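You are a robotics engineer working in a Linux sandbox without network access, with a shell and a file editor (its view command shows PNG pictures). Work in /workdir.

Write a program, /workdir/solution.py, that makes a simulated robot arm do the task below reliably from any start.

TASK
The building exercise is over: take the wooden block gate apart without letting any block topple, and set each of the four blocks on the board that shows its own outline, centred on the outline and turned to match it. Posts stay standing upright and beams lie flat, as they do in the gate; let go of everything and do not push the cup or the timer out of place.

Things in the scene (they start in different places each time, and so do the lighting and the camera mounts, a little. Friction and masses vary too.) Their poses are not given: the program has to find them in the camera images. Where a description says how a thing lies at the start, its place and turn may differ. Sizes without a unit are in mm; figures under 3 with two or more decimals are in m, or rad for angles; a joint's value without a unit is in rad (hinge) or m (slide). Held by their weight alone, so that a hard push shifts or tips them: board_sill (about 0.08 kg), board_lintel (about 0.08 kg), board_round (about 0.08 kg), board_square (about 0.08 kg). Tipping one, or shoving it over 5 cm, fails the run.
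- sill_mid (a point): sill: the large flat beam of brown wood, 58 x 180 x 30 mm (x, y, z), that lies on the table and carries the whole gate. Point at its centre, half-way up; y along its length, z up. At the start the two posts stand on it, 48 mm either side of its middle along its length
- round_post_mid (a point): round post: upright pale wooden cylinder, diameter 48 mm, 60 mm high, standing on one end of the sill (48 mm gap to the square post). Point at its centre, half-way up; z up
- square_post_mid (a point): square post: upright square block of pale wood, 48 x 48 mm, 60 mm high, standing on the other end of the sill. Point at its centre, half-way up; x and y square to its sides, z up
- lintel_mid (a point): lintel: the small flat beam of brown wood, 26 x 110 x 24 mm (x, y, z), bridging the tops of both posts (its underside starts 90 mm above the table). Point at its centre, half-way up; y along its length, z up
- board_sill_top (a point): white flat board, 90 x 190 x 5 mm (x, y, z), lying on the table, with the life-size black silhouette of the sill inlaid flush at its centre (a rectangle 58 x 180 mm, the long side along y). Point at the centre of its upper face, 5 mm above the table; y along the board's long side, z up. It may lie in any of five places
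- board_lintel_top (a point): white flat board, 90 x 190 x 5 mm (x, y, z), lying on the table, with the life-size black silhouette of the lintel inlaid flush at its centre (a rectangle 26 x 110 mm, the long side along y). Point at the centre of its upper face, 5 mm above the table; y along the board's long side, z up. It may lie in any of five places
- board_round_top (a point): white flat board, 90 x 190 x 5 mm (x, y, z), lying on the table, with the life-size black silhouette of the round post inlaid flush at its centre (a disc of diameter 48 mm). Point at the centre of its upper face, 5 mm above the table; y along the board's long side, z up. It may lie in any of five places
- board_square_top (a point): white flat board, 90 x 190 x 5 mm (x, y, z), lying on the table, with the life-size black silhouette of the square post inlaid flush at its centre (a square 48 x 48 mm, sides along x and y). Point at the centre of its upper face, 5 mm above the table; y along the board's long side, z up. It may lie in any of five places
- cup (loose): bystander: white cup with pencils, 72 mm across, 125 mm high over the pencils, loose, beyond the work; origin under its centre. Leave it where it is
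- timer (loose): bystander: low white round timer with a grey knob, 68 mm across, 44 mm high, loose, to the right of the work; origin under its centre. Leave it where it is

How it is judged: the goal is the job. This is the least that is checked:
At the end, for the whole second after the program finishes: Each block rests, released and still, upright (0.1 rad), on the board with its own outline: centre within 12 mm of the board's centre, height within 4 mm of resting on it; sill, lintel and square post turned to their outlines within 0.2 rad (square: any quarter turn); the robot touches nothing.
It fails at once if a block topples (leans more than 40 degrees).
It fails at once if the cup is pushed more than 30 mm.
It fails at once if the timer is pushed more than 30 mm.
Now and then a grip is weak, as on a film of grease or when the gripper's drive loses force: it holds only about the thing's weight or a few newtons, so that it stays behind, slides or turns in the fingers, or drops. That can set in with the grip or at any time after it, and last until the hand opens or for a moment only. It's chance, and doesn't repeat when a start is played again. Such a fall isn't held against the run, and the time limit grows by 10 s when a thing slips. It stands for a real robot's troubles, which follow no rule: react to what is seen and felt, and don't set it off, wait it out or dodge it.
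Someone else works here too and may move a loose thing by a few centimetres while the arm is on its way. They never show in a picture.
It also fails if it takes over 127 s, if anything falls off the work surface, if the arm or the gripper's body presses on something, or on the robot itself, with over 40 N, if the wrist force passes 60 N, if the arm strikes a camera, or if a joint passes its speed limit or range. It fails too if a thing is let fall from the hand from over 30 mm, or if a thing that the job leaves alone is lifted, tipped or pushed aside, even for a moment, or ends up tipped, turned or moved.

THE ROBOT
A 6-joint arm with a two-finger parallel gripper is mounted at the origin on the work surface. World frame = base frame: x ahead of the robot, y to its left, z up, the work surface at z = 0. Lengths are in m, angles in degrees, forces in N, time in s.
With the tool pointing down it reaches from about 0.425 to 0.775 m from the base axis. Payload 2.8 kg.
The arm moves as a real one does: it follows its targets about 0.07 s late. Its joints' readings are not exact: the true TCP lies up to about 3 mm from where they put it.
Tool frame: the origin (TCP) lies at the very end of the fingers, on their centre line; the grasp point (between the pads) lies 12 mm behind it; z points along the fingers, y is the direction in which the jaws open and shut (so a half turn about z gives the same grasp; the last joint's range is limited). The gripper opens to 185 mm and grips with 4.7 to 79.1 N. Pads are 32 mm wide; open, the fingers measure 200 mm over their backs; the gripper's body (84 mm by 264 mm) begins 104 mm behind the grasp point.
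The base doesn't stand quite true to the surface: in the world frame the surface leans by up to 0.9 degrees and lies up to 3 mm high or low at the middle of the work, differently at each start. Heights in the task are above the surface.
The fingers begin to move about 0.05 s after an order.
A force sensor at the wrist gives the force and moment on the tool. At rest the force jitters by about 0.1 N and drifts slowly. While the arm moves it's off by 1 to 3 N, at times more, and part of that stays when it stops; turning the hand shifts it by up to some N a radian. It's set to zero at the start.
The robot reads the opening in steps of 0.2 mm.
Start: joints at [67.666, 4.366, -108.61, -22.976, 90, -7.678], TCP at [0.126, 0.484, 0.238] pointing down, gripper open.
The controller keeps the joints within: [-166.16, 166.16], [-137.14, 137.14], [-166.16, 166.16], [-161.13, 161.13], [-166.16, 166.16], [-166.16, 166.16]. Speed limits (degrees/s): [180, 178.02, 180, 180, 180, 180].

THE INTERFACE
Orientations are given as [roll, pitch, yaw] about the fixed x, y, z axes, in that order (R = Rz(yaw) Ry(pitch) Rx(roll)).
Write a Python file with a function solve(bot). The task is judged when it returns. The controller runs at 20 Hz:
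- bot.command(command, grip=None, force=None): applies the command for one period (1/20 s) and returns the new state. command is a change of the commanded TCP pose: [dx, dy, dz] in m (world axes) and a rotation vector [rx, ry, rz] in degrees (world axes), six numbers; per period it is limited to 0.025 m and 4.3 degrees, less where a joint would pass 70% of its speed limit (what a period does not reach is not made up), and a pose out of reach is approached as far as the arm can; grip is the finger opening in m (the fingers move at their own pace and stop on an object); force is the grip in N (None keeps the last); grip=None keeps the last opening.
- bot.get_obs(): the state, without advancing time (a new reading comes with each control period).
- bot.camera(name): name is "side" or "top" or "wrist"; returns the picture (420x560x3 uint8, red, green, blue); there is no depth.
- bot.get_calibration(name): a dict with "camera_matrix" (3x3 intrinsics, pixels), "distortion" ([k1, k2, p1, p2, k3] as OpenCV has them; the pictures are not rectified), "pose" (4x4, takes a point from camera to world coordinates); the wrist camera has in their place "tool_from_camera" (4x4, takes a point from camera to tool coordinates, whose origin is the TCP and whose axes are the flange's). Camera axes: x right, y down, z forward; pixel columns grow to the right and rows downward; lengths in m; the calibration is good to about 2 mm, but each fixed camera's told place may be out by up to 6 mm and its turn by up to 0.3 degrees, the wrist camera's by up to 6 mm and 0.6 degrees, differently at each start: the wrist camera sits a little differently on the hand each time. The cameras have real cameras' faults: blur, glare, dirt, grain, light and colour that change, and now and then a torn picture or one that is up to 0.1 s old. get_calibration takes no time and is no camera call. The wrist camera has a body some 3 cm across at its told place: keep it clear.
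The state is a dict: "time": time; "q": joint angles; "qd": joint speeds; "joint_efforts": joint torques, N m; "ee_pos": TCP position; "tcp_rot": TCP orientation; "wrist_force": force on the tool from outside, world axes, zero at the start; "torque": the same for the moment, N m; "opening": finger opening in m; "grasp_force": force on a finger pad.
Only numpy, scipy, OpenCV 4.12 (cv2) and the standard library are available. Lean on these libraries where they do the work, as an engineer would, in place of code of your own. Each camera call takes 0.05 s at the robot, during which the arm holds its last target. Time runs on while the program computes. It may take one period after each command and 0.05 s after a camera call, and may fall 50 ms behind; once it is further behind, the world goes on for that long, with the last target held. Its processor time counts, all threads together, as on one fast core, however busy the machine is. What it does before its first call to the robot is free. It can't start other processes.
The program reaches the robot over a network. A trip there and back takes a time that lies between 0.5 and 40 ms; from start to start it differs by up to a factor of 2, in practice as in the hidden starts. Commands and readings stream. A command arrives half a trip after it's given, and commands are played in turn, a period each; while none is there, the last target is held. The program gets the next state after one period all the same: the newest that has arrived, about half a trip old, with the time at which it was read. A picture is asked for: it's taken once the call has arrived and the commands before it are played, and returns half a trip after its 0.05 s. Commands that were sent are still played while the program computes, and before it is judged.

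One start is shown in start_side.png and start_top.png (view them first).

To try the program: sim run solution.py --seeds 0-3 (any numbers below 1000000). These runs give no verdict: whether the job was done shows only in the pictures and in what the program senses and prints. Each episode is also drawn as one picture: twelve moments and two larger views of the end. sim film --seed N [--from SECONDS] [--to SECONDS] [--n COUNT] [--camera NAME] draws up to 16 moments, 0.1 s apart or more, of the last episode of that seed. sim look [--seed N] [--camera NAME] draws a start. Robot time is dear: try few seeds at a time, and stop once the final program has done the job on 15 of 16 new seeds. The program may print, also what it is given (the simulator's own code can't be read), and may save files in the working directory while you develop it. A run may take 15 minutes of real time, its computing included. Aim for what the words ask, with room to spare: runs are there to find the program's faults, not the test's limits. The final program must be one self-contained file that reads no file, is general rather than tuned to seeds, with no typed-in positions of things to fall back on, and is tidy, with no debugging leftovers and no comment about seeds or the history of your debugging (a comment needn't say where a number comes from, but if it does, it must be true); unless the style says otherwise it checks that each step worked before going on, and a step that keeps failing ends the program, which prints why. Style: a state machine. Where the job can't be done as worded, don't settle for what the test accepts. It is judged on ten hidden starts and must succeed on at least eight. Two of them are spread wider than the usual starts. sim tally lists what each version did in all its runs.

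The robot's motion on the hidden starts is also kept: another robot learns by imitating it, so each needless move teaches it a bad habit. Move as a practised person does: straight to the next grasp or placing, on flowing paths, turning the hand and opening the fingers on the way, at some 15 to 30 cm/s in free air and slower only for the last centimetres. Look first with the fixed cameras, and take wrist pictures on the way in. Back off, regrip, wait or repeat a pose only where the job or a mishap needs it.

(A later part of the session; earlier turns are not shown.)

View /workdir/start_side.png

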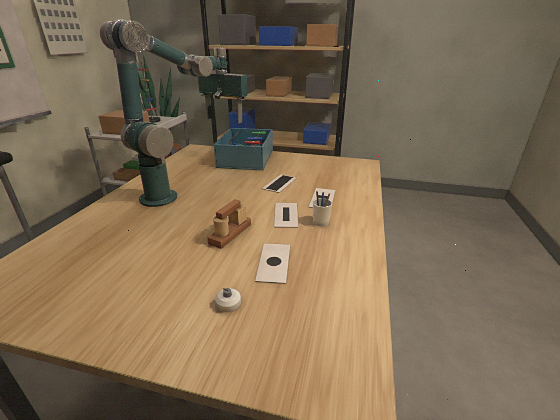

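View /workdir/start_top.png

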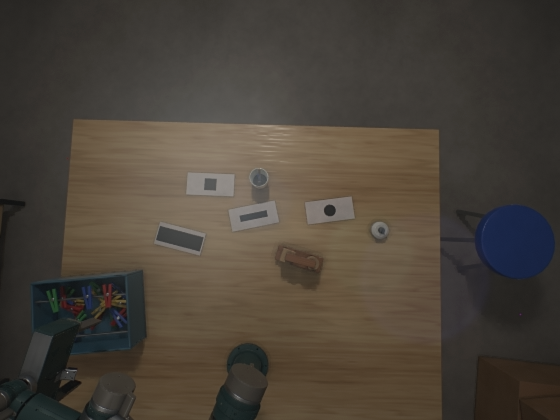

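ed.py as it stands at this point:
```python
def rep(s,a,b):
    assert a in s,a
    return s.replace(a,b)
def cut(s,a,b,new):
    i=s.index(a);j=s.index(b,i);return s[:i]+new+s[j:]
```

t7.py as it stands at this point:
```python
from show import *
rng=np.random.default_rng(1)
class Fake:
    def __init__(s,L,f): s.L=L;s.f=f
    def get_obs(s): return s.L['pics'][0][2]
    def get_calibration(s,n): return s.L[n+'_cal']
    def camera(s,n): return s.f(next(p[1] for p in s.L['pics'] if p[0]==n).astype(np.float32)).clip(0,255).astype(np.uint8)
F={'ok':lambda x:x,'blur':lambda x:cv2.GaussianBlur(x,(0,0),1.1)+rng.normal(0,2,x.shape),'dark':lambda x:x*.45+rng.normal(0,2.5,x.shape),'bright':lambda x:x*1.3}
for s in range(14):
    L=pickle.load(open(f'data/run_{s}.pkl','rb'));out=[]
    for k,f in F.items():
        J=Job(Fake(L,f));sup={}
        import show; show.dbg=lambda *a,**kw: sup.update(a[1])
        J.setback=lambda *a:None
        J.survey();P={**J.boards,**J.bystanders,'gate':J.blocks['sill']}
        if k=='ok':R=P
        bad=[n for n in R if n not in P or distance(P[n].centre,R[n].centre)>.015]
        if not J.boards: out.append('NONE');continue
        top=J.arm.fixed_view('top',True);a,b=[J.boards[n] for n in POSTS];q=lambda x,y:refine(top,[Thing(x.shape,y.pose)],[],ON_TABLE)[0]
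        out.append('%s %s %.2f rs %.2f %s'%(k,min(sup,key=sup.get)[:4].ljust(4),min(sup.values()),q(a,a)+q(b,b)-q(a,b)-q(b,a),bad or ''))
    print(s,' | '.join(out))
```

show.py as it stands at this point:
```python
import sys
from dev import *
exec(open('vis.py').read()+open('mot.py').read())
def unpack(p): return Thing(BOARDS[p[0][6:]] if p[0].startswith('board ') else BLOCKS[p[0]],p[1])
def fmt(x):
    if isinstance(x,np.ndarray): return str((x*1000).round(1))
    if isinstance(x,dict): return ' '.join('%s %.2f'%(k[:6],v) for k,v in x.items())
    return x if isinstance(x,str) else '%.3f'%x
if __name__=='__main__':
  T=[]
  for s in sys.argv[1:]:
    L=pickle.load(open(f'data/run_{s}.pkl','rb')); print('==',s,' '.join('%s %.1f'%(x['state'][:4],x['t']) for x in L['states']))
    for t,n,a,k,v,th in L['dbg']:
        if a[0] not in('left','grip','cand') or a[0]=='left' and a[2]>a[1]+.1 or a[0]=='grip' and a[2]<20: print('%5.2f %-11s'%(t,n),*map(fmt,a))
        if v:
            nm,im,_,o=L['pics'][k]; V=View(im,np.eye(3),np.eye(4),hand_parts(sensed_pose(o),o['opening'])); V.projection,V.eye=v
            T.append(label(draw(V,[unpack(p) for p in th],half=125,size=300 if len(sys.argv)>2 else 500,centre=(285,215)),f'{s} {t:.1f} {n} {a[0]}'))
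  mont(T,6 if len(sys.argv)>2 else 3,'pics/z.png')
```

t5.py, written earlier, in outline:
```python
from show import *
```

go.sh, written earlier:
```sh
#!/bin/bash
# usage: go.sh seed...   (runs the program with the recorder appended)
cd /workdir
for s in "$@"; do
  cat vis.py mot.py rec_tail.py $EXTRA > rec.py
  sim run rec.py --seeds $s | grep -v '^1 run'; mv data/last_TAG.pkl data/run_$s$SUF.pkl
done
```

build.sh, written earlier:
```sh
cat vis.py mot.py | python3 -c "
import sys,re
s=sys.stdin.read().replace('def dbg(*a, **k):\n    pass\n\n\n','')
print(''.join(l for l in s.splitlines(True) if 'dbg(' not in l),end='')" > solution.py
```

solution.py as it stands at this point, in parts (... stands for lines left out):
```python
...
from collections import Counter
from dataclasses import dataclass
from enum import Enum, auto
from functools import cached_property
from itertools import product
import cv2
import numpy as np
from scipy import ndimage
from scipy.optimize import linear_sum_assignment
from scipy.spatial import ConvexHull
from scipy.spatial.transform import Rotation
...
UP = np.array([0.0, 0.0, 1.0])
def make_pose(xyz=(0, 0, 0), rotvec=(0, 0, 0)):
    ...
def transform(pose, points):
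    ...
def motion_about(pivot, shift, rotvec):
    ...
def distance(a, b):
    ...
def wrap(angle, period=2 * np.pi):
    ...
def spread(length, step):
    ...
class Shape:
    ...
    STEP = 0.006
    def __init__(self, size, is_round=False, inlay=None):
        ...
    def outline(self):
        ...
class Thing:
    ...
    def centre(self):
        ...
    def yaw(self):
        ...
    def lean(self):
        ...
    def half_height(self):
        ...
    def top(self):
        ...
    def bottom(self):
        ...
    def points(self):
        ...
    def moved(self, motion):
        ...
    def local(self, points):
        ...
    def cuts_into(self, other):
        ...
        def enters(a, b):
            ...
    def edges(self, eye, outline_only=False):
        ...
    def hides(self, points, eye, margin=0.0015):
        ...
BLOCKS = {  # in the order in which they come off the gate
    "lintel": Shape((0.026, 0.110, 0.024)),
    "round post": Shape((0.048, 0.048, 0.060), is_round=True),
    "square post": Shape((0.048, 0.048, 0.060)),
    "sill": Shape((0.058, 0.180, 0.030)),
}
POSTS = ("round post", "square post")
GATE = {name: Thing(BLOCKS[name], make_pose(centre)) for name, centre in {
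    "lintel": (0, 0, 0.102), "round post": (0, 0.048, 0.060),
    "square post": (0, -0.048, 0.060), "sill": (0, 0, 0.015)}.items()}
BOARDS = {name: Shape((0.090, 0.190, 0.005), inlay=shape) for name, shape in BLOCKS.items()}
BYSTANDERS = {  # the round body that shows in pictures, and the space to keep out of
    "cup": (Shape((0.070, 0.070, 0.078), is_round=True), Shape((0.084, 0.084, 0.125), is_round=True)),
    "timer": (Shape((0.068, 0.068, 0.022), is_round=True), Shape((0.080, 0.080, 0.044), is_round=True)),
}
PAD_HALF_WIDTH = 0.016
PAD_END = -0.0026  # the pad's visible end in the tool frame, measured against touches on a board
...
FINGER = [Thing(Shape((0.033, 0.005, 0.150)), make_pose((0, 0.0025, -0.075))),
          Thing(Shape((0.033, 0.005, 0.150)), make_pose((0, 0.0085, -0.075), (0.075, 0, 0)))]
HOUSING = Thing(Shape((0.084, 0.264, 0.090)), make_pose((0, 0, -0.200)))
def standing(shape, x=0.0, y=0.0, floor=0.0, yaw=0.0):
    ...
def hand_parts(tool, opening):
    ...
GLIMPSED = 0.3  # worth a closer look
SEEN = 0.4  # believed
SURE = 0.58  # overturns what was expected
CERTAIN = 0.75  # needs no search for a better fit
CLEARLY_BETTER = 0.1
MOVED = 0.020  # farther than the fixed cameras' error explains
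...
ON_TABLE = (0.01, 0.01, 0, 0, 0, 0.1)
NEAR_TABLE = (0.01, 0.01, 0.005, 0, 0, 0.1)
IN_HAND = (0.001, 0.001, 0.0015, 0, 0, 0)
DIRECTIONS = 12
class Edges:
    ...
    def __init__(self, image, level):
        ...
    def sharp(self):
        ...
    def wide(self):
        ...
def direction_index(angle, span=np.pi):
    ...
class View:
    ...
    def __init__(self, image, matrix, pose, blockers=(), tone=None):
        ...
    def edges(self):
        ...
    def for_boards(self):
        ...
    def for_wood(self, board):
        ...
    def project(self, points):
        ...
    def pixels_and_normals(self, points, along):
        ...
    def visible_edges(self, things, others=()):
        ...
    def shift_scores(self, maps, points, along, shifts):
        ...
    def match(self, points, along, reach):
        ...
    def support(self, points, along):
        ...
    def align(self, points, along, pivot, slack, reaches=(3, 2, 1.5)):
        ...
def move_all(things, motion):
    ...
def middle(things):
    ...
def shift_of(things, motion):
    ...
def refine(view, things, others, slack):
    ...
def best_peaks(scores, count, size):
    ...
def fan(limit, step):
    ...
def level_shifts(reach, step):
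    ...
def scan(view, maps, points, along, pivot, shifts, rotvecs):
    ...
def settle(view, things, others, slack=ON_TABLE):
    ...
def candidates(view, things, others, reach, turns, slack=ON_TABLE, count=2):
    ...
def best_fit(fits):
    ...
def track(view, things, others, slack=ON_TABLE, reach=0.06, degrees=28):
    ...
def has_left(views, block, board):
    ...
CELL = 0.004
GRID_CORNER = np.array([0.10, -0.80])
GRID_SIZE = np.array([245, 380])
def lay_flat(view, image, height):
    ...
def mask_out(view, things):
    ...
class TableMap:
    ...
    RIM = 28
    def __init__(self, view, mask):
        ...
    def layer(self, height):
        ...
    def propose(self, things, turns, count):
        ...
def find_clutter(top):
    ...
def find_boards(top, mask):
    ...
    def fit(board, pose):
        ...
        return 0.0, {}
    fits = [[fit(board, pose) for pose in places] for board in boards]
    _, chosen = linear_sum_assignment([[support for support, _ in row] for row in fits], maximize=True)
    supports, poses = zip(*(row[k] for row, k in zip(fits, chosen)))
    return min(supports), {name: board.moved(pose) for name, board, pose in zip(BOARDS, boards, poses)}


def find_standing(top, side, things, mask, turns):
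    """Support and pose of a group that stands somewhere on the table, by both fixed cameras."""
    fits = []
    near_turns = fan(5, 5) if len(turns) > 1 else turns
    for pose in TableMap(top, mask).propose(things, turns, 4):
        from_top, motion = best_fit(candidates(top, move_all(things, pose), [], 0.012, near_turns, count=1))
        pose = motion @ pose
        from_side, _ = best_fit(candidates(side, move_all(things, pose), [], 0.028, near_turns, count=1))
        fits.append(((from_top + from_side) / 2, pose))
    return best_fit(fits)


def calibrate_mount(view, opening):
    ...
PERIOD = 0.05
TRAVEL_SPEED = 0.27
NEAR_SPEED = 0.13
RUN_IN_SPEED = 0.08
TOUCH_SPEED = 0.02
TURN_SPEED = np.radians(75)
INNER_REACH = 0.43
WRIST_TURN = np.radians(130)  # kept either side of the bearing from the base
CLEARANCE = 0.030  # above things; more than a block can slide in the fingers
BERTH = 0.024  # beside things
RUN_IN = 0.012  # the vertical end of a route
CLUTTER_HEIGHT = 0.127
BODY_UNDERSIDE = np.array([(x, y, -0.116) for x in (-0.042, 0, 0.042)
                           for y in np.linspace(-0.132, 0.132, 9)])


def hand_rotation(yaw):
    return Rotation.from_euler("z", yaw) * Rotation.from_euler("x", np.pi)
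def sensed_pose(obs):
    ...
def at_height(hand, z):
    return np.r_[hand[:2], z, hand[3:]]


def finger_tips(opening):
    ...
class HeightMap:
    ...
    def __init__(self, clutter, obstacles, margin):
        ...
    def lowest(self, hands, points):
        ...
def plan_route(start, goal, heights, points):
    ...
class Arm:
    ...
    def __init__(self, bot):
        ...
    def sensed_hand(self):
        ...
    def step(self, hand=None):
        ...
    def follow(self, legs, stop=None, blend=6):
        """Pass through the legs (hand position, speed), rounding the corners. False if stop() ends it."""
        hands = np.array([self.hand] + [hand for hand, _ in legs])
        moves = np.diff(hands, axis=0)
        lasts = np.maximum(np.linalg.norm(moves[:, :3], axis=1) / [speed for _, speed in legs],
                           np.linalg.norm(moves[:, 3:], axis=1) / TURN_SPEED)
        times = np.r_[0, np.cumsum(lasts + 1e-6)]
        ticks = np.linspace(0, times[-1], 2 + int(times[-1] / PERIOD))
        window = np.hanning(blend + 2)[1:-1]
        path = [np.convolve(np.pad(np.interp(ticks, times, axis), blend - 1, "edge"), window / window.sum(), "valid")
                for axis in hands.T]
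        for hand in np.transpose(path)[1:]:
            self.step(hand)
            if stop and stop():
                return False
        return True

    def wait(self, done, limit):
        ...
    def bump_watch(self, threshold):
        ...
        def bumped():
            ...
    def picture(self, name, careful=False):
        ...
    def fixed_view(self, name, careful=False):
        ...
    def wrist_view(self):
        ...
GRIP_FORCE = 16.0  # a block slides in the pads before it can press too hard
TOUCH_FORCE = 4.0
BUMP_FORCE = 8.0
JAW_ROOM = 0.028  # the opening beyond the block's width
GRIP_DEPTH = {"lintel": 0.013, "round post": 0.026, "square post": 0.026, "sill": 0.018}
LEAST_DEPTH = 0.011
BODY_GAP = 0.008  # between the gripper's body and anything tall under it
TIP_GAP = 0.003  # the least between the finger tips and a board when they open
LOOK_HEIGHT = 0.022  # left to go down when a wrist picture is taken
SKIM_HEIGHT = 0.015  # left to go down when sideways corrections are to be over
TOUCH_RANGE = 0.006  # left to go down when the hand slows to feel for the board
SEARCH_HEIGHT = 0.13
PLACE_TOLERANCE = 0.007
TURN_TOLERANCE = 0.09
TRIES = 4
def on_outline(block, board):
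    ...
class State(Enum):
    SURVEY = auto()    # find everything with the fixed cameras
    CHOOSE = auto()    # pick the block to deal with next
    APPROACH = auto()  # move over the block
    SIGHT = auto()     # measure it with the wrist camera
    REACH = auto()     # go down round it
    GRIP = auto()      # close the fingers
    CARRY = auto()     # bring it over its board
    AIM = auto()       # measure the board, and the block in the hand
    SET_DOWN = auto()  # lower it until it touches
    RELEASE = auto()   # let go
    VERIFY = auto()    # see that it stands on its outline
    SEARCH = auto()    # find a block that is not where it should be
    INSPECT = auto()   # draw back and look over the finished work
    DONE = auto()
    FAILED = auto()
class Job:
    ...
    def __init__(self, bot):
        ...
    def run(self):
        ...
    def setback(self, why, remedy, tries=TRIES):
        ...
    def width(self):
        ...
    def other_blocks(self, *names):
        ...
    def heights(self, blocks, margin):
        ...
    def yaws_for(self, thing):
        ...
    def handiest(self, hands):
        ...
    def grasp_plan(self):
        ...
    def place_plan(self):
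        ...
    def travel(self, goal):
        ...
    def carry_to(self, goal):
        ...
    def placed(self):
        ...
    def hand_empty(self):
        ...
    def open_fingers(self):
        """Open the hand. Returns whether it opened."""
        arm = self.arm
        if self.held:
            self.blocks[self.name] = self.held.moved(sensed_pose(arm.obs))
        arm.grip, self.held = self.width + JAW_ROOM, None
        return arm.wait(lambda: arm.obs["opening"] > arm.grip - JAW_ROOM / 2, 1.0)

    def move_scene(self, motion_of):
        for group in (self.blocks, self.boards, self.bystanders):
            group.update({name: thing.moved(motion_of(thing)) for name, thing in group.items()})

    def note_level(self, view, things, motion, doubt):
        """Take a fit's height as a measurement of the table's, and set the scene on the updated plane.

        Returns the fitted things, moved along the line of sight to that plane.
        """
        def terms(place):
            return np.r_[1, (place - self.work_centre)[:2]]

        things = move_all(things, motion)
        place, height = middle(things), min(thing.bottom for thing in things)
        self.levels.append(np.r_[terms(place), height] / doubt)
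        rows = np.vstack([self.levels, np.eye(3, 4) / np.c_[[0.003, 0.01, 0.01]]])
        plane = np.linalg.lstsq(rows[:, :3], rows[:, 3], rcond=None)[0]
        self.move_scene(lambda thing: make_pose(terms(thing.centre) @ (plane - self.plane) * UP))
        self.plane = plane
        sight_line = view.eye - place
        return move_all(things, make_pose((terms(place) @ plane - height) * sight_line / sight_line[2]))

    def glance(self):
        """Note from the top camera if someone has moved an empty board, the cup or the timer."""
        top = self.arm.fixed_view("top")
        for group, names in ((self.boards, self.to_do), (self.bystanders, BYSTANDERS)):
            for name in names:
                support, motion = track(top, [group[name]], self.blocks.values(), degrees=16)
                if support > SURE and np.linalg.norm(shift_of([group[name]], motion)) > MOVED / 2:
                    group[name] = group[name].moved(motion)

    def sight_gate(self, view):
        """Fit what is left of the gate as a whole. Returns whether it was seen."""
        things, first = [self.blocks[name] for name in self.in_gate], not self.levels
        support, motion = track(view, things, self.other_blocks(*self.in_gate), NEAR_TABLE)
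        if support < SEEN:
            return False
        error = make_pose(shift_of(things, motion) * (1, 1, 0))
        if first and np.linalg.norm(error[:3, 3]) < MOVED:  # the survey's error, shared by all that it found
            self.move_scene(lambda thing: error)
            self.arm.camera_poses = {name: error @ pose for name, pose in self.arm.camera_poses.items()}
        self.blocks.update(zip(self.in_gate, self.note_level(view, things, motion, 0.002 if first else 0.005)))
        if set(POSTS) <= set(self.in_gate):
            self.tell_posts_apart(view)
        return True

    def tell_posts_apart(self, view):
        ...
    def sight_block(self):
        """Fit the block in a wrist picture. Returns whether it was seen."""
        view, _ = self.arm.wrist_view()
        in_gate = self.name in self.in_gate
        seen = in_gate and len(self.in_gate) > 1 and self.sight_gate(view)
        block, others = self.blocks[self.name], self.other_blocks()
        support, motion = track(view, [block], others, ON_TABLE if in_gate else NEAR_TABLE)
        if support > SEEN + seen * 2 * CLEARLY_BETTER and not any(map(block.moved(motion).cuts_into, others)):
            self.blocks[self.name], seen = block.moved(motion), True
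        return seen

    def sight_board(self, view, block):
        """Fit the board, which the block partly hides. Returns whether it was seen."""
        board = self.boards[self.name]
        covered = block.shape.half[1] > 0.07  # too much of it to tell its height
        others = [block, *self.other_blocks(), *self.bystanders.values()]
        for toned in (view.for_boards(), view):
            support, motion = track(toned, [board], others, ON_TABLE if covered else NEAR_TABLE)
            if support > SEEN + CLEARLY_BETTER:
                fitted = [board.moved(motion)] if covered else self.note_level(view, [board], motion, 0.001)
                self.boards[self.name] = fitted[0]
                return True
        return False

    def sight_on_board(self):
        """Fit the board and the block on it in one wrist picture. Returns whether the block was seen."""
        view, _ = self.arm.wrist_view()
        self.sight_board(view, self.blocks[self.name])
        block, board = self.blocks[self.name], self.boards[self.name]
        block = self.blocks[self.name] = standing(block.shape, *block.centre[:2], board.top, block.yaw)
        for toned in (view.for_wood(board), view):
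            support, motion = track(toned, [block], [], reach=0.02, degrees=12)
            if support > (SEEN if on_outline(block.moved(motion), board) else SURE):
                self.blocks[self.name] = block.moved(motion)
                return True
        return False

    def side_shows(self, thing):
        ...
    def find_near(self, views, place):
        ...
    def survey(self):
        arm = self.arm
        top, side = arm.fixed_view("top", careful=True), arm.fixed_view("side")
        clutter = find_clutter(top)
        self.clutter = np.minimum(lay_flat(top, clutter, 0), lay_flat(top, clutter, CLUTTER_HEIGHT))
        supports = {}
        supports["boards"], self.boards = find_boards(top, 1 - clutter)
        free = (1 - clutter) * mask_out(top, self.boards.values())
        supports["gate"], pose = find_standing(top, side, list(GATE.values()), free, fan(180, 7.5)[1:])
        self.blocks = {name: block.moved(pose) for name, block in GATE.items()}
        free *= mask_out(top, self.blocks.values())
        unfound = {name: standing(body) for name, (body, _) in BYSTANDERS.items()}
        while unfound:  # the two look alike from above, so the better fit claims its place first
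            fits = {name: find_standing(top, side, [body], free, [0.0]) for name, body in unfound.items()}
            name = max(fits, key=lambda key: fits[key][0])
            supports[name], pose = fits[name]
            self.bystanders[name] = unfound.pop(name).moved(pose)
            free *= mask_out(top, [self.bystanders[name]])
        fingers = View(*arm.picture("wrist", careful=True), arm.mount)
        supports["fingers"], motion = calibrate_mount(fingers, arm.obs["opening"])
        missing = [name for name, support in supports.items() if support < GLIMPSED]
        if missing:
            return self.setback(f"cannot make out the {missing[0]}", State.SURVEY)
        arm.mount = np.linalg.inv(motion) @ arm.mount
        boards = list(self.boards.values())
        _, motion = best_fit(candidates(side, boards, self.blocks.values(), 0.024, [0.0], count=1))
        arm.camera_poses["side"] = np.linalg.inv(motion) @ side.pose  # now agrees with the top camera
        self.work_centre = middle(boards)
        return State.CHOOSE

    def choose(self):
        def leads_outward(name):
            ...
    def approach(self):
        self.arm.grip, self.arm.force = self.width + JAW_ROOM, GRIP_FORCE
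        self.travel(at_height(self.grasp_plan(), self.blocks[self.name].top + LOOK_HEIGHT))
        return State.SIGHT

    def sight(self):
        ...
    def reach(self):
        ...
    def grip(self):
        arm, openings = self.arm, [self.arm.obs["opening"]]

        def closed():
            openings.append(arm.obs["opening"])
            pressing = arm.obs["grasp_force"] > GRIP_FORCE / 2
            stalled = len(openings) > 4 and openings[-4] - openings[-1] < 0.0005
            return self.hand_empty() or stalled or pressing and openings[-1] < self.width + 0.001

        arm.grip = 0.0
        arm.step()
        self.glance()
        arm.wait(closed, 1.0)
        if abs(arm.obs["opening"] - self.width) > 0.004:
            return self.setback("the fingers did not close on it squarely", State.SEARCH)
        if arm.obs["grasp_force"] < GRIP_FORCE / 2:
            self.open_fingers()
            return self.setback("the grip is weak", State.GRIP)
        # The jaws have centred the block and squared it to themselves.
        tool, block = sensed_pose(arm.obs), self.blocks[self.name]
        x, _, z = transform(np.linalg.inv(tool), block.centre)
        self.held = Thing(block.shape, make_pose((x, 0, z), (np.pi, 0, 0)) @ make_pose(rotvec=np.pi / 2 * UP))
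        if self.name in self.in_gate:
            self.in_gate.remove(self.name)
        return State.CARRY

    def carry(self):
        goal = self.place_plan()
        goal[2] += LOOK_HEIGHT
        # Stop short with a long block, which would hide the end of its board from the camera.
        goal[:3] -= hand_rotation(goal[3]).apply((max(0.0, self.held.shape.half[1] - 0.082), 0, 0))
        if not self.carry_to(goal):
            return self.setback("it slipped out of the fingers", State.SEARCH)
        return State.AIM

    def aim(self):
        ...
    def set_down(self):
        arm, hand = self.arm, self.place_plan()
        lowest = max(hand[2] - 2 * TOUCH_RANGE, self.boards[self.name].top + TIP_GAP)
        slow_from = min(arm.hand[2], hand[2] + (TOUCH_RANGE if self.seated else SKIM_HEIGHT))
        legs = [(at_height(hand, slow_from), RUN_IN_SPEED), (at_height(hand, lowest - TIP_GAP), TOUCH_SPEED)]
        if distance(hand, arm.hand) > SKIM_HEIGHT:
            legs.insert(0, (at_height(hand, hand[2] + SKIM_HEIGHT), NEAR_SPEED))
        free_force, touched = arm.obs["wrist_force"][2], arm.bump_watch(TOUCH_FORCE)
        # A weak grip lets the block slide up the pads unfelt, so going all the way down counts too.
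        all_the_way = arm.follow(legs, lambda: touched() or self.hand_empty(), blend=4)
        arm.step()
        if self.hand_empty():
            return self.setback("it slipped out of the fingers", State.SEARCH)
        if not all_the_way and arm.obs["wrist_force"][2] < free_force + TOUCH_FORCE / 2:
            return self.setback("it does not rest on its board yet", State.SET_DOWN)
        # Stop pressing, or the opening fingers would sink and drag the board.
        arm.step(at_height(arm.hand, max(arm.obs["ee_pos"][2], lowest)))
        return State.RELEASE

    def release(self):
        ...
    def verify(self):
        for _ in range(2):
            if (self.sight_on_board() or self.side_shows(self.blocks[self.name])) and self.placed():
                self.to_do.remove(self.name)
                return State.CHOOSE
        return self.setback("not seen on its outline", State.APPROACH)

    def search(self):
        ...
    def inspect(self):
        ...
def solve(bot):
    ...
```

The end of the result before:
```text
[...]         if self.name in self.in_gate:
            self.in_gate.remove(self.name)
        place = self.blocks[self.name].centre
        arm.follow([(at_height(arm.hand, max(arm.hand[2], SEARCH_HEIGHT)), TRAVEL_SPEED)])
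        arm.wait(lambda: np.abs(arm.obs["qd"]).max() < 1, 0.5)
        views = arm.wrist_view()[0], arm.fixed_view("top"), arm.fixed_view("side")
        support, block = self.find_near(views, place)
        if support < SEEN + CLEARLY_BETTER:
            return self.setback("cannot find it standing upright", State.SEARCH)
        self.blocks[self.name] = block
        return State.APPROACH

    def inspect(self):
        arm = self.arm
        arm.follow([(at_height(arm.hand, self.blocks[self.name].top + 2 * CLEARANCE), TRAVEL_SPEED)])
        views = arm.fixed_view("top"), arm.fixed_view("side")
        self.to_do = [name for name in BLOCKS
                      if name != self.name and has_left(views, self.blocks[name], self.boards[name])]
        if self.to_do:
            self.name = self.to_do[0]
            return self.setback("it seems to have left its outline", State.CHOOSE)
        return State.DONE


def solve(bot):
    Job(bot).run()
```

```bash
cd /workdir; python3 - <<'E'
from ed import *
s=open('vis.py').read()
s=rep(s,'''def find_standing(top, side, things, mask, turns):
    """Support and pose of a group that stands somewhere on the table, by both fixed cameras."""''','''def find_standing(top, side, things, mask, turns):
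    """Places where a group may stand on the table, as (support in both fixed cameras, pose)."""''')
s=rep(s,"        fits.append(((from_top + from_side) / 2, pose))\n    return best_fit(fits)","        fits.append(((from_top + from_side) / 2, pose))\n    return fits")
open('vis.py','w').write(s)
s=open('mot.py').read()
s=rep(s,"find_standing(top, side, list(GATE.values()), free, fan(180, 7.5)[1:])","best_fit(find_standing(top, side, list(GATE.values()), free, fan(180, 7.5)[1:]))")
s=cut(s,"        unfound = {","        fingers = View(",'''        right_end = min(thing.centre[1] for thing in [*self.boards.values(), *self.blocks.values()]) + 0.04
        for name, (body, _) in BYSTANDERS.items():  # alike from above, but the timer is right of the work
            fits = find_standing(top, side, [standing(body)], free, [0.0])
            supports[name], pose = max(fits, key=lambda fit: fit[0] + 2 * CLEARLY_BETTER * (
                (fit[1][1, 3] < right_end) == (name == "timer")))
            self.bystanders[name] = standing(body).moved(pose)
            free *= mask_out(top, [self.bystanders[name]])
''')
s=rep(s,"lowest - TIP_GAP), TOUCH","lowest), TOUCH")
s=rep(s,"# the least between the finger tips and a board when they open","# the least between the finger tips and a board")
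s=rep(s,'''        if abs(arm.obs["opening"] - self.width) > 0.004:
            return self.setback("the fingers did not close on it squarely", State.SEARCH)''','''        if not -0.0015 < arm.obs["opening"] - self.width < 0.004:
            return self.setback("the fingers did not close to its width", State.SEARCH)''')
s=rep(s,"        if support > SEEN + seen * 2 * CLEARLY_BETTER and","        off_gate = seen and np.linalg.norm(shift_of([block], motion)) > MOVED / 2\n        if support > (SURE if off_gate else SEEN) and")
s=rep(s,"np.linalg.norm(moves[:, 3:], axis=1)","np.abs(moves[:, 3])").replace("np.r_[hand[:2], z, hand[3:]]","np.r_[hand[:2], z, hand[3]]")
s=rep(s,"CLUTTER_HEIGHT = 0.127","CLUTTER_HEIGHT = 0.127  # about that of the crate")
s=rep(s,"        rows = np.vstack([self.levels, np.eye(3, 4) / np.c_[[0.003, 0.01, 0.01]]])","        nearly_level = np.eye(3, 4) / np.c_[[0.003, 0.01, 0.01]]\n        rows = np.vstack([self.levels, nearly_level])")
s=rep(s,"                self.to_do.remove(self.name)\n","""                off = distance(self.blocks[self.name].centre, self.boards[self.name].centre)
                print(f"The {self.name} stands on its outline, {1000 * off:.0f} mm from its centre.")
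                self.to_do.remove(self.name)
""")
s=rep(s,"stalled or pressing and openings[-1] < self.width + 0.001","stalled or (pressing and openings[-1] < self.width + 0.001)")
open('mot.py','w').write(s)
E
OPENBLAS_NUM_THREADS=1 python3 t7.py | grep -c "\[\|NONE"; sh build.sh; python3 -c "import solution"; awk 'length>120{print "LONG",NR}' solution.py; grep -n "dbg\|seed" solution.py
sim run solution.py --seeds 100-103 | sed 's,(forces smoothed.*limit),,'
```

```text
0
seed 100: ran (32.18 s, 1.01 s of it while the program computed)
  peaks : {'wrist_N': 22.56, 'joint_speed': 0.25}
  printed:
    The lintel stands on its outline, 3 mm from its centre.
    The round post stands on its outline, 2 mm from its centre.
    The square post stands on its outline, 1 mm from its centre.
    The sill stands on its outline, 3 mm from its centre.
    Done: all four blocks stand on their outlines.
seed 101: ran (33.17 s, 0.99 s of it while the program computed)
  peaks : {'wrist_N': 24.78, 'joint_speed': 0.36}
  printed:
    The lintel stands on its outline, 0 mm from its centre.
    The square post stands on its outline, 3 mm from its centre.
    The round post stands on its outline, 2 mm from its centre.
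    The sill stands on its outline, 2 mm from its centre.
    Done: all four blocks stand on their outlines.
seed 102: ran (35.1 s, 1.37 s of it while the program computed)
  peaks : {'wrist_N': 29.97, 'joint_speed': 0.38}; upsets: ['board_sill was moved 26 mm at 5.7 s']
  printed:
    The lintel stands on its outline, 4 mm from its centre.
    The square post stands on its outline, 2 mm from its centre.
    The round post stands on its outline, 3 mm from its centre.
    The sill stands on its outline, 2 mm from its centre.
    Done: all four blocks stand on their outlines.
seed 103: ran (29.81 s, 1.1 s of it while the program computed)
  peaks : {'wrist_N': 22.79, 'joint_speed': 0.39}; upsets: ['board_sill was moved 18 mm at 2.2 s']
  printed:
    The lintel stands on its outline, 1 mm from its centre.
    The square post stands on its outline, 2 mm from its centre.
    The round post stands on its outline, 3 mm from its centre.
    The sill stands on its outline, 1 mm from its centre.
    Done: all four blocks stand on their outlines.
seed 100 drawn, picture: /workdir/pics/film_41_100.png
seed 101 drawn, picture: /workdir/pics/film_41_101.png
seed 102 drawn, picture: /workdir/pics/film_41_102.png
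seed 103 drawn, picture: /workdir/pics/film_41_103.png
4 run
```

View /workdir/pics/film_41_102.png

```bash
cd /workdir; cat > fin.sh <<'E'
sim run solution.py --seeds $1 | sed 's,(forces smoothed.*limit),,; s/The \(.*\) stands on its outline, \(.*\) mm from.*/\1 \2mm/' | grep -v -e drawn -e printed: | tr -s ' \n' ' ' | sed 's/seed /\nseed /g'; echo
E
sh fin.sh 104-109
```

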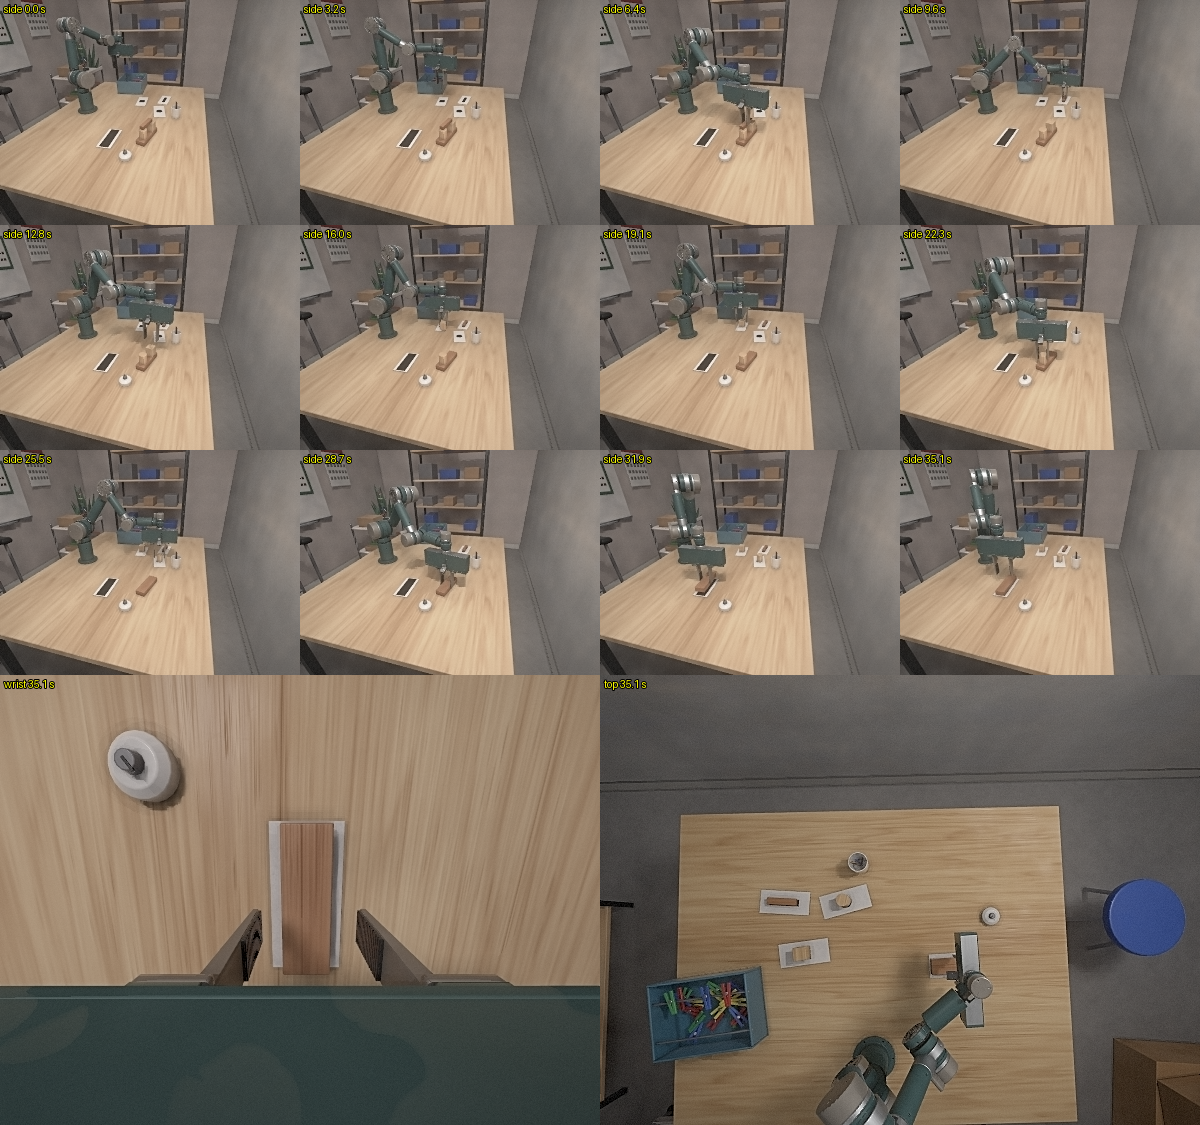

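```text

seed 104: ran (30.37 s, 1.04 s of it while the program computed) peaks : {'wrist_N': 20.16, 'joint_speed': 0.53} lintel 3mm round post 3mm square post 1mm sill 2mm Done: all four blocks stand on their outlines. 
seed 105: ran (31.8 s, 1.1 s of it while the program computed) peaks : {'wrist_N': 21.9, 'joint_speed': 0.51}; upsets: ['board_sill was moved 29 mm at 5.3 s'] lintel 2mm square post 2mm round post 2mm sill 3mm Done: all four blocks stand on their outlines. 
seed 106: ran (30.11 s, 1.34 s of it while the program computed) peaks : {'wrist_N': 24.12, 'joint_speed': 0.32} lintel 3mm square post 1mm round post 2mm sill 3mm Done: all four blocks stand on their outlines. 
seed 107: ran (30.57 s, 1.22 s of it while the program computed) peaks : {'wrist_N': 18.56, 'joint_speed': 0.48} lintel 3mm round post 2mm square post 0mm sill 3mm Done: all four blocks stand on their outlines. 
seed 108: ran (36.78 s, 2.07 s of it while the program computed) peaks : {'wrist_N': 21.88, 'joint_speed': 0.32}; upsets: ['board_sill was moved 27 mm at 3.0 s'] lintel 4mm round post 4mm square post 3mm At 30.4 s, sill: not seen on its outline. sill 2mm Done: all four blocks stand on their outlines. 
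seed 109: ran (34.59 s, 1.03 s of it while the program computed) peaks : {'wrist_N': 19.43, 'joint_speed': 0.43} lintel 3mm square post 1mm round post 3mm sill 5mm Done: all four blocks stand on their outlines. 6 run
```

```bash
cd /workdir; sim film --seed 108 --from 27.5 --to 30.6 --n 9 --camera wrist; ./go.sh 108 109 | grep -v stands; python3 show.py 108 109 | grep -E "==| sill "
```

View /workdir/pics/z.png

```text
picture: /workdir/pics/part_2_108.png
seed 108: ran (31.97 s, 1.52 s of it while the program computed)
  peaks : {'wrist_N': 20.51, 'joint_speed': 0.3}; upsets: ['board_sill was moved 27 mm at 2.9 s']
    Done: all four blocks stand on their outlines.
seed 109: ran (34.4 s, 0.94 s of it while the program computed)
  peaks : {'wrist_N': 16.83, 'joint_speed': 0.44}
    Done: all four blocks stand on their outlines.
== 108 surv 0.0 choo 0.0 appr 0.0 sigh 3.3 reac 3.4 grip 4.1 carr 4.4 aim 7.1 set_ 7.2 rele 8.7 veri 8.9 choo 9.0 appr 9.0 sigh 11.8 reac 11.9 grip 12.7 carr 13.0 aim 15.5 set_ 15.6 rele 16.7 veri 16.9 choo 17.0 appr 17.0 sigh 20.2 reac 20.2 grip 21.0 carr 21.3 aim 23.0 set_ 23.1 rele 24.1 veri 24.3 choo 24.4 appr 24.4 sigh 26.1 reac 26.2 grip 26.9 carr 27.2 aim 28.4 set_ 28.4 rele 29.4 veri 29.6 choo 29.7 insp 29.7
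12.72 round post  by sill 0.670 [-15. -21.   0.]
26.23 sill        alone 0.662 [-0.1  0.8  0. ]
27.16 sill        grip 58.157 15.965
28.43 sill        board 0.298 [ 0.9 11.6  0. ]
28.43 sill        board 0.765 [ 3.9 -4.9  0. ]
28.43 sill        held 0.695 0.000 0.000
29.33 sill        touch [2.2 0.1 0.5] 17.579
29.66 sill        board 0.366 [-0.7 -0.2  0. ]
29.66 sill        board 0.549 [-1.   0.1  0. ]
29.66 sill        verify 0.674 [3.4 1.2] -0.082
== 109 surv 0.0 choo 0.0 appr 0.0 sigh 4.5 reac 4.6 grip 5.4 carr 5.7 aim 8.7 set_ 8.8 rele 10.2 veri 10.4 choo 10.5 appr 10.5 sigh 13.5 reac 13.6 grip 14.4 carr 14.7 aim 16.1 set_ 16.2 rele 17.2 veri 17.4 choo 17.5 appr 17.5 sigh 19.5 reac 19.6 grip 20.4 carr 20.7 aim 23.6 set_ 23.6 rele 24.6 veri 24.8 choo 24.9 appr 24.9 sigh 27.9 reac 27.9 grip 28.6 carr 28.9 aim 30.6 set_ 30.6 rele 31.9 veri 32.1 choo 32.2 insp 32.2
27.94 sill        alone 0.658 [4.4 3.  0. ]
28.87 sill        grip 58.157 16.036
30.65 sill        board 0.722 [2.4 7.3 0. ]
30.65 sill        held 0.332 0.000 0.000
31.90 sill        touch [ 1.5  0.7 -1.8] 11.879
32.23 sill        board 0.593 [-1.  -0.2  0. ]
32.23 sill        verify 0.481 [ 0.8 -4.7] 1.254
```

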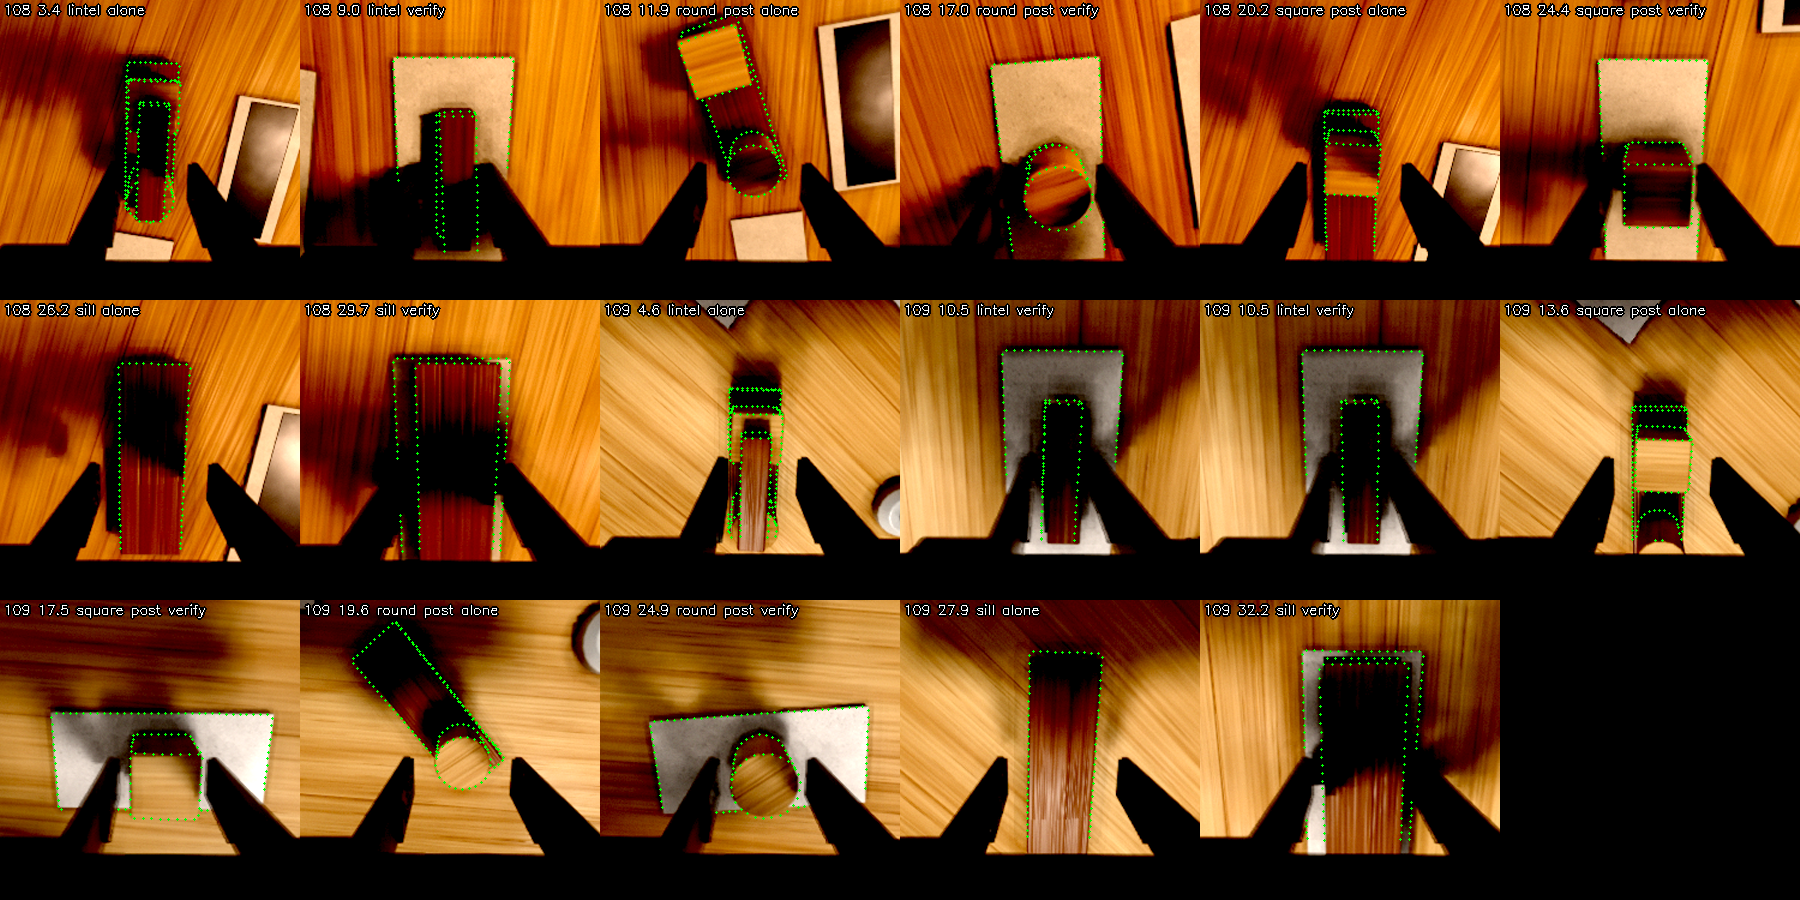

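```bash
cd /workdir; cat > t9.py <<'E'
from t5 import *
for s in '0a 1c 2 3 4 5 6 7 8 10 11 12 13a 108 109'.split():
    L=pickle.load(open(f'data/run_{s}.pkl','rb'));S=L['states'];c=L['top_cal']
    fin={n:Thing(BOARDS[n],P) for n,P in S[-1]['boards'].items()};A={n:P[:3,3] for n,P in S[1]['boards'].items()}
    d={n:(fin[n].centre-A[n])[:2] for n in fin};o=[n for n in fin if n!='sill'];mean=np.mean([d[n] for n in o],0)
    k=next(x['pic'] for x in S if x['state']=='aim' and x['name']=='sill')
    if np.linalg.norm(d['sill']-mean)>.012:
        g=standing(BOARDS['sill'],*(fin['sill'].centre[:2]-mean),0,fin['sill'].yaw)
        q,m=best_fit([settle(View(p[1],c['camera_matrix'],c['pose']),[g],[]) for p in L['pics'][:k] if p[0]=='top']);A['sill']=g.moved(m).centre;d['sill']=(fin['sill'].centre-A['sill'])[:2]
    z=lambda v:v[0]+1j*v[1];c0=np.mean([z(A[n]) for n in o]);w=np.array([z(A[n])-c0 for n in o]);e=np.array([z(d[n]-mean) for n in o]);k_=np.vdot(w,e)/(np.vdot(w,w)+.02)
    sim=z(d['sill']-mean)-k_*(z(A['sill'])-c0)
    W=[]
    for st in S:
        if st['state'] in('sight','verify') and st['pic']<k:
            V,tool,n,bl,bd=scene(L,st);V=V.for_boards()
            if len(V.visible_edges([fin['sill']],list(bl.values()))[0])>90:
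                q,m=settle(V,[fin['sill']],list(bl.values()))
                if q>.7: W.append(fmt(shift_of([fin['sill']],m)[:2]))
    b=[x[2] for x in L['dbg'] if x[1]=='sill' and x[2][0]=='board'][0]
    print(s,'q %.2f'%b[1],'now',fmt(b[2][:2]),'mean',fmt(d['sill']-mean),'similarity',fmt(np.array([sim.real,sim.imag])),'other wrist views',*W)
E
OPENBLAS_NUM_THREADS=1 python3 t9.py
```

```text
0a q 0.33 now [5.9 3. ] mean [2.7 0.9] similarity [ 4.9 -2.4] other wrist views
1c q 0.44 now [-1.1  3.1] mean [-3.4  1.7] similarity [-2.   2.1] other wrist views
2 q 0.94 now [15.8 -8.9] mean [ 1.3 -1.5] similarity [ 0.9 -1.3] other wrist views [ 0.5 -2.4] [1.6 1.1] [-0.9 -0.9] [ 0.1 -2.7]
3 q 0.61 now [2.1 3.6] mean [0.  0.3] similarity [0.4 0.1] other wrist views
4 q 0.94 now [ 1.7 -0.4] mean [-1.  2.] similarity [-0.5  0.9] other wrist views [-0.8 -0.1] [ 2.3 -1.9] [ 0.1 -0.1]
5 q 0.67 now [-3.  2.] mean [-0.3  0.4] similarity [ 0.6 -0.7] other wrist views
6 q 0.91 now [2.9 1.6] mean [2.1 0.6] similarity [0.1 0.4] other wrist views [-1.3 -0.6]
7 q 0.77 now [-2.   2.3] mean [-1.6  3.1] similarity [1.2 1.1] other wrist views
8 q 0.82 now [10.  11.4] mean [ 8.7 11.6] similarity [ 8.8 11.5] other wrist views [1.  0.9] [2.2 1.2]
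10 q 0.95 now [ 2.  -0.1] mean [-0.8 -0.1] similarity [-0.5  0.3] other wrist views [ 2.9 -1.5]
11 q 0.91 now [-0.8 -3. ] mean [-1.9 -1. ] similarity [-0.2 -1.2] other wrist views
12 q 0.44 now [ 4.  -0.2] mean [ 0.4 -0.7] similarity [-0.2 -1.1] other wrist views [3.7 1.7] [7.6 0.8]
13a q 0.94 now [ 1.7 -0.2] mean [ 1.1 -0.5] similarity [ 0.5 -0.2] other wrist views [-2.1 -0.2]
108 q 0.30 now [ 0.9 11.6] mean [1.3 0.2] similarity [-0.4  0.8] other wrist views [ 2.2 -1.6] [ 0.5 -1.7] [ 1.4 -1.8]
109 q 0.72 now [2.4 7.3] mean [-1.8 -0.1] similarity [0.9 1.7] other wrist views [-0.1 -1.3] [-0.3 -1.2]
```

View /workdir/pics/part_2_108.png

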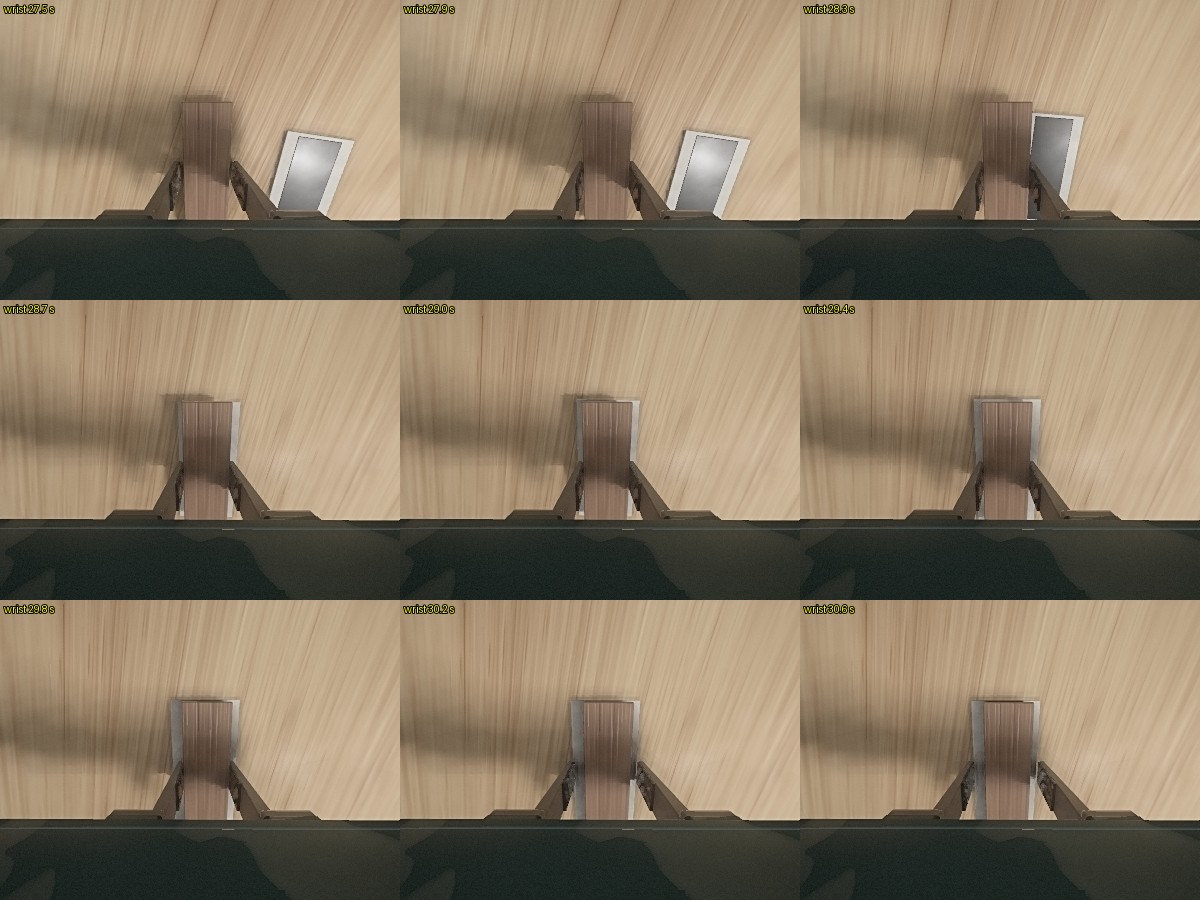

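```bash
cd /workdir; python3 - <<'E'
from ed import *
s=open('mot.py').read()
s=cut(s,'    def sight_board(','    def sight_on_board(','''    def sight_board(self, view, block):
        """Fit the board, which the block partly hides. Returns whether it was seen."""
        board = self.boards[self.name]
        covered = self.name == "sill"  # which hides too much of it to tell its height
        others = [block, *self.other_blocks(), *self.bystanders.values()]
        for toned in (view.for_boards(), view):
            support, motion = track(toned, [board], others, ON_TABLE if covered else NEAR_TABLE)
            dbg('board', support, shift_of([board], motion))
            if support > SEEN + CLEARLY_BETTER:
                fitted = board.moved(motion) if covered else self.note_level(view, [board], motion, 0.001)[0]
                self.note_survey_error(fitted.centre - board.centre, MOVED / 2)
                self.boards[self.name] = fitted
                return True
        return False

''')
s=cut(s,"        error = make_pose(shift_of(things, motion)","        self.blocks.update(zip(self.in_gate","""        if first:
            self.note_survey_error(shift_of(things, motion), MOVED)
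""")
s=rep(s,"    def glance(",'''    def note_survey_error(self, shift, limit):
        """Take a small correction found from close by as the fixed cameras' error, shared by all they saw."""
        if np.hypot(*shift[:2]) < limit:
            error = make_pose(shift * (1, 1, 0))
            self.boards.update({name: self.boards[name].moved(error) for name in self.to_do})
            self.bystanders = {name: thing.moved(error) for name, thing in self.bystanders.items()}
            self.arm.camera_poses = {name: error @ pose for name, pose in self.arm.camera_poses.items()}

    def glance(''')
s=cut(s,"    def move_scene(","    def note_level(","")
s=rep(s,"        self.move_scene(lambda thing: make_pose(terms(thing.centre) @ (plane - self.plane) * UP))\n","""        for group in (self.blocks, self.boards, self.bystanders):
            for name, thing in group.items():
                group[name] = thing.moved(make_pose(terms(thing.centre) @ (plane - self.plane) * UP))
""")
s=rep(s,"        self.travel(at_height(self.grasp_plan(), self.blocks[self.name].top + LOOK_HEIGHT))","""        above = 2 * LOOK_HEIGHT if self.name == "sill" else LOOK_HEIGHT  # both its ends are to be in view
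        self.travel(at_height(self.grasp_plan(), self.blocks[self.name].top + above))""")
s=cut(s,"        # Stop short with a long block","        if not self.carry_to(goal)",'''        if self.name == "sill":  # stop short, or it hides the end of its board from the camera
            goal[:3] -= hand_rotation(goal[3]).apply((0.013, 0, 0))
''')
open('mot.py','w').write(s)
E
sh build.sh; python3 -c "import solution"; awk 'length>120{print "LONG",NR}' solution.py; grep -n "dbg\|seed" solution.py; sh fin.sh 108-109; sh fin.sh 1; sed -n '/^class Job/,/def note_level/p' solution.py | head -130
```

```text

seed 108: ran (31.2 s, 1.1 s of it while the program computed) peaks : {'wrist_N': 17.25, 'joint_speed': 0.3}; upsets: ['board_sill was moved 27 mm at 2.9 s'] lintel 6mm round post 3mm square post 3mm sill 4mm Done: all four blocks stand on their outlines. 
seed 109: ran (35.28 s, 1.24 s of it while the program computed) peaks : {'wrist_N': 19.98, 'joint_speed': 0.43} lintel 4mm square post 2mm At 20.0 s, round post: it has been moved. round post 4mm sill 1mm Done: all four blocks stand on their outlines. 2 run 

seed 1: ran (30.37 s, 1.17 s of it while the program computed) peaks : {'wrist_N': 19.23, 'joint_speed': 0.51} lintel 1mm round post 2mm square post 2mm sill 4mm Done: all four blocks stand on their outlines. 1 run 
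class Job:
    """Each state is a method of the same name that does one step and returns the next state."""

    def __init__(self, bot):
        self.arm = Arm(bot)
        self.blocks, self.boards, self.bystanders, self.clutter = {}, {}, {}, None
        self.to_do = list(BLOCKS)
        self.in_gate = list(BLOCKS)
        self.work_centre = None
        self.levels = []  # weighted measurements of the table's height
        self.plane = np.zeros(3)  # its height and slopes at work_centre
        self.posts_evidence = 0.0  # for the round and the square post being the right way round
        self.name = None  # the block being dealt with
        self.held = None  # that block in the tool frame, while it is in the hand
        self.seated = False  # whether it was seen to sit in the fingers as it was gripped
        self.setbacks = Counter()

    def run(self):
        state = State.SURVEY
        while state not in (State.DONE, State.FAILED):
            state = getattr(self, state.name.lower())()
        if state is State.DONE:
            print("Done: all four blocks stand on their outlines.")

    def setback(self, why, remedy, tries=TRIES):
        """Report a step that went wrong and go on to the remedy, unless it keeps going wrong."""
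        why = f"{self.name}: {why}" if self.name else why
        self.setbacks[why] += 1
        if self.setbacks[why] >= tries:
            print(f"Giving up, {why} (try {tries} of {tries}).")
            return State.FAILED
        print(f"At {self.arm.obs['time']:.1f} s, {why}.")
        return remedy

    # Planning

    @property
    def width(self):
        return BLOCKS[self.name].size[0]

    def other_blocks(self, *names):
        return [block for name, block in self.blocks.items() if name not in (names or [self.name])]

    def heights(self, blocks, margin):
        bystanders = [standing(BYSTANDERS[name][1], *thing.centre[:2]) for name, thing in self.bystanders.items()]
        return HeightMap(self.clutter, [*self.boards.values(), *bystanders, *blocks], margin)

    def yaws_for(self, thing):
        """The hand's possible yaws over the thing that put the jaws across this block's width."""
        shape = BLOCKS[self.name]
        if shape.is_round:
            yaws = self.arm.hand[3] + fan(180, 15)
        else:
            yaws = thing.yaw + np.pi / 2 + np.arange(0, 2 * np.pi, shape.symmetry)
        bearing = np.arctan2(thing.centre[1], thing.centre[0])
        turns = wrap(yaws - bearing)
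        return bearing + turns[np.abs(turns) < WRIST_TURN]

    def handiest(self, hands):
        """Of the hand positions that leave the fingers room, the one that takes the least turn."""
        hands = np.array(hands)
        lowest = self.heights(self.other_blocks(), BERTH / 2).lowest(hands, finger_tips(self.width + JAW_ROOM))
        return hands[np.argmin(np.abs(hands[:, 3] - self.arm.hand[3]) + 10 * (lowest > hands[:, 2] + 0.005))]

    def grasp_plan(self):
        block, board = self.blocks[self.name], self.boards[self.name]
        hand = self.handiest([(*block.centre[:2], block.top - GRIP_DEPTH[self.name], yaw)
                              for yaw in self.yaws_for(block)])
        # Grip higher if the gripper's body would come down on something tall, here or at the board.
        there = (*board.centre[:2], 0, board.yaw + np.pi / 2)
        lowest = self.heights([], 2 * BERTH).lowest([hand, there], BODY_UNDERSIDE) + BODY_GAP
        lowest += block.bottom - np.array([0, board.shape.size[2]])
        return at_height(hand, min(max(hand[2], *lowest), block.top - LEAST_DEPTH))

    def place_plan(self):
        """The hand position that stands the held block on its outline."""
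        board = self.boards[self.name]
        centre = np.r_[board.centre[:2], board.top + self.held.shape.half[2]]
        return self.handiest([(*(centre - hand_rotation(yaw).apply(self.held.centre)), yaw)
                              for yaw in self.yaws_for(board)])

    def travel(self, goal):
        """Move the empty hand to the goal, over the blocks and all else."""
        points = np.vstack([finger_tips(0), finger_tips(self.arm.grip), BODY_UNDERSIDE])
        self.arm.follow(plan_route(self.arm.hand, goal, self.heights(self.blocks.values(), BERTH), points))

    def carry_to(self, goal):
        """Move the hand with its block to the goal. Returns whether it kept hold of the block."""
        points = np.vstack([self.held.points[::3], finger_tips(self.width), BODY_UNDERSIDE])
        route = plan_route(self.arm.hand, goal, self.heights(self.other_blocks(), BERTH), points)
        return self.arm.follow(route, self.hand_empty)

    # Sensing

    def placed(self):
        return on_outline(self.blocks[self.name], self.boards[self.name])

    def hand_empty(self):
        return self.arm.obs["opening"] < self.width - 0.005

    def open_fingers(self):
        """Open the hand. Returns whether it opened."""
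        arm = self.arm
        if self.held:
            self.blocks[self.name] = self.held.moved(sensed_pose(arm.obs))
        arm.grip, self.held = self.width + JAW_ROOM, None
        return arm.wait(lambda: arm.obs["opening"] > arm.grip - JAW_ROOM / 2, 1.0)

    def note_level(self, view, things, motion, doubt):
```

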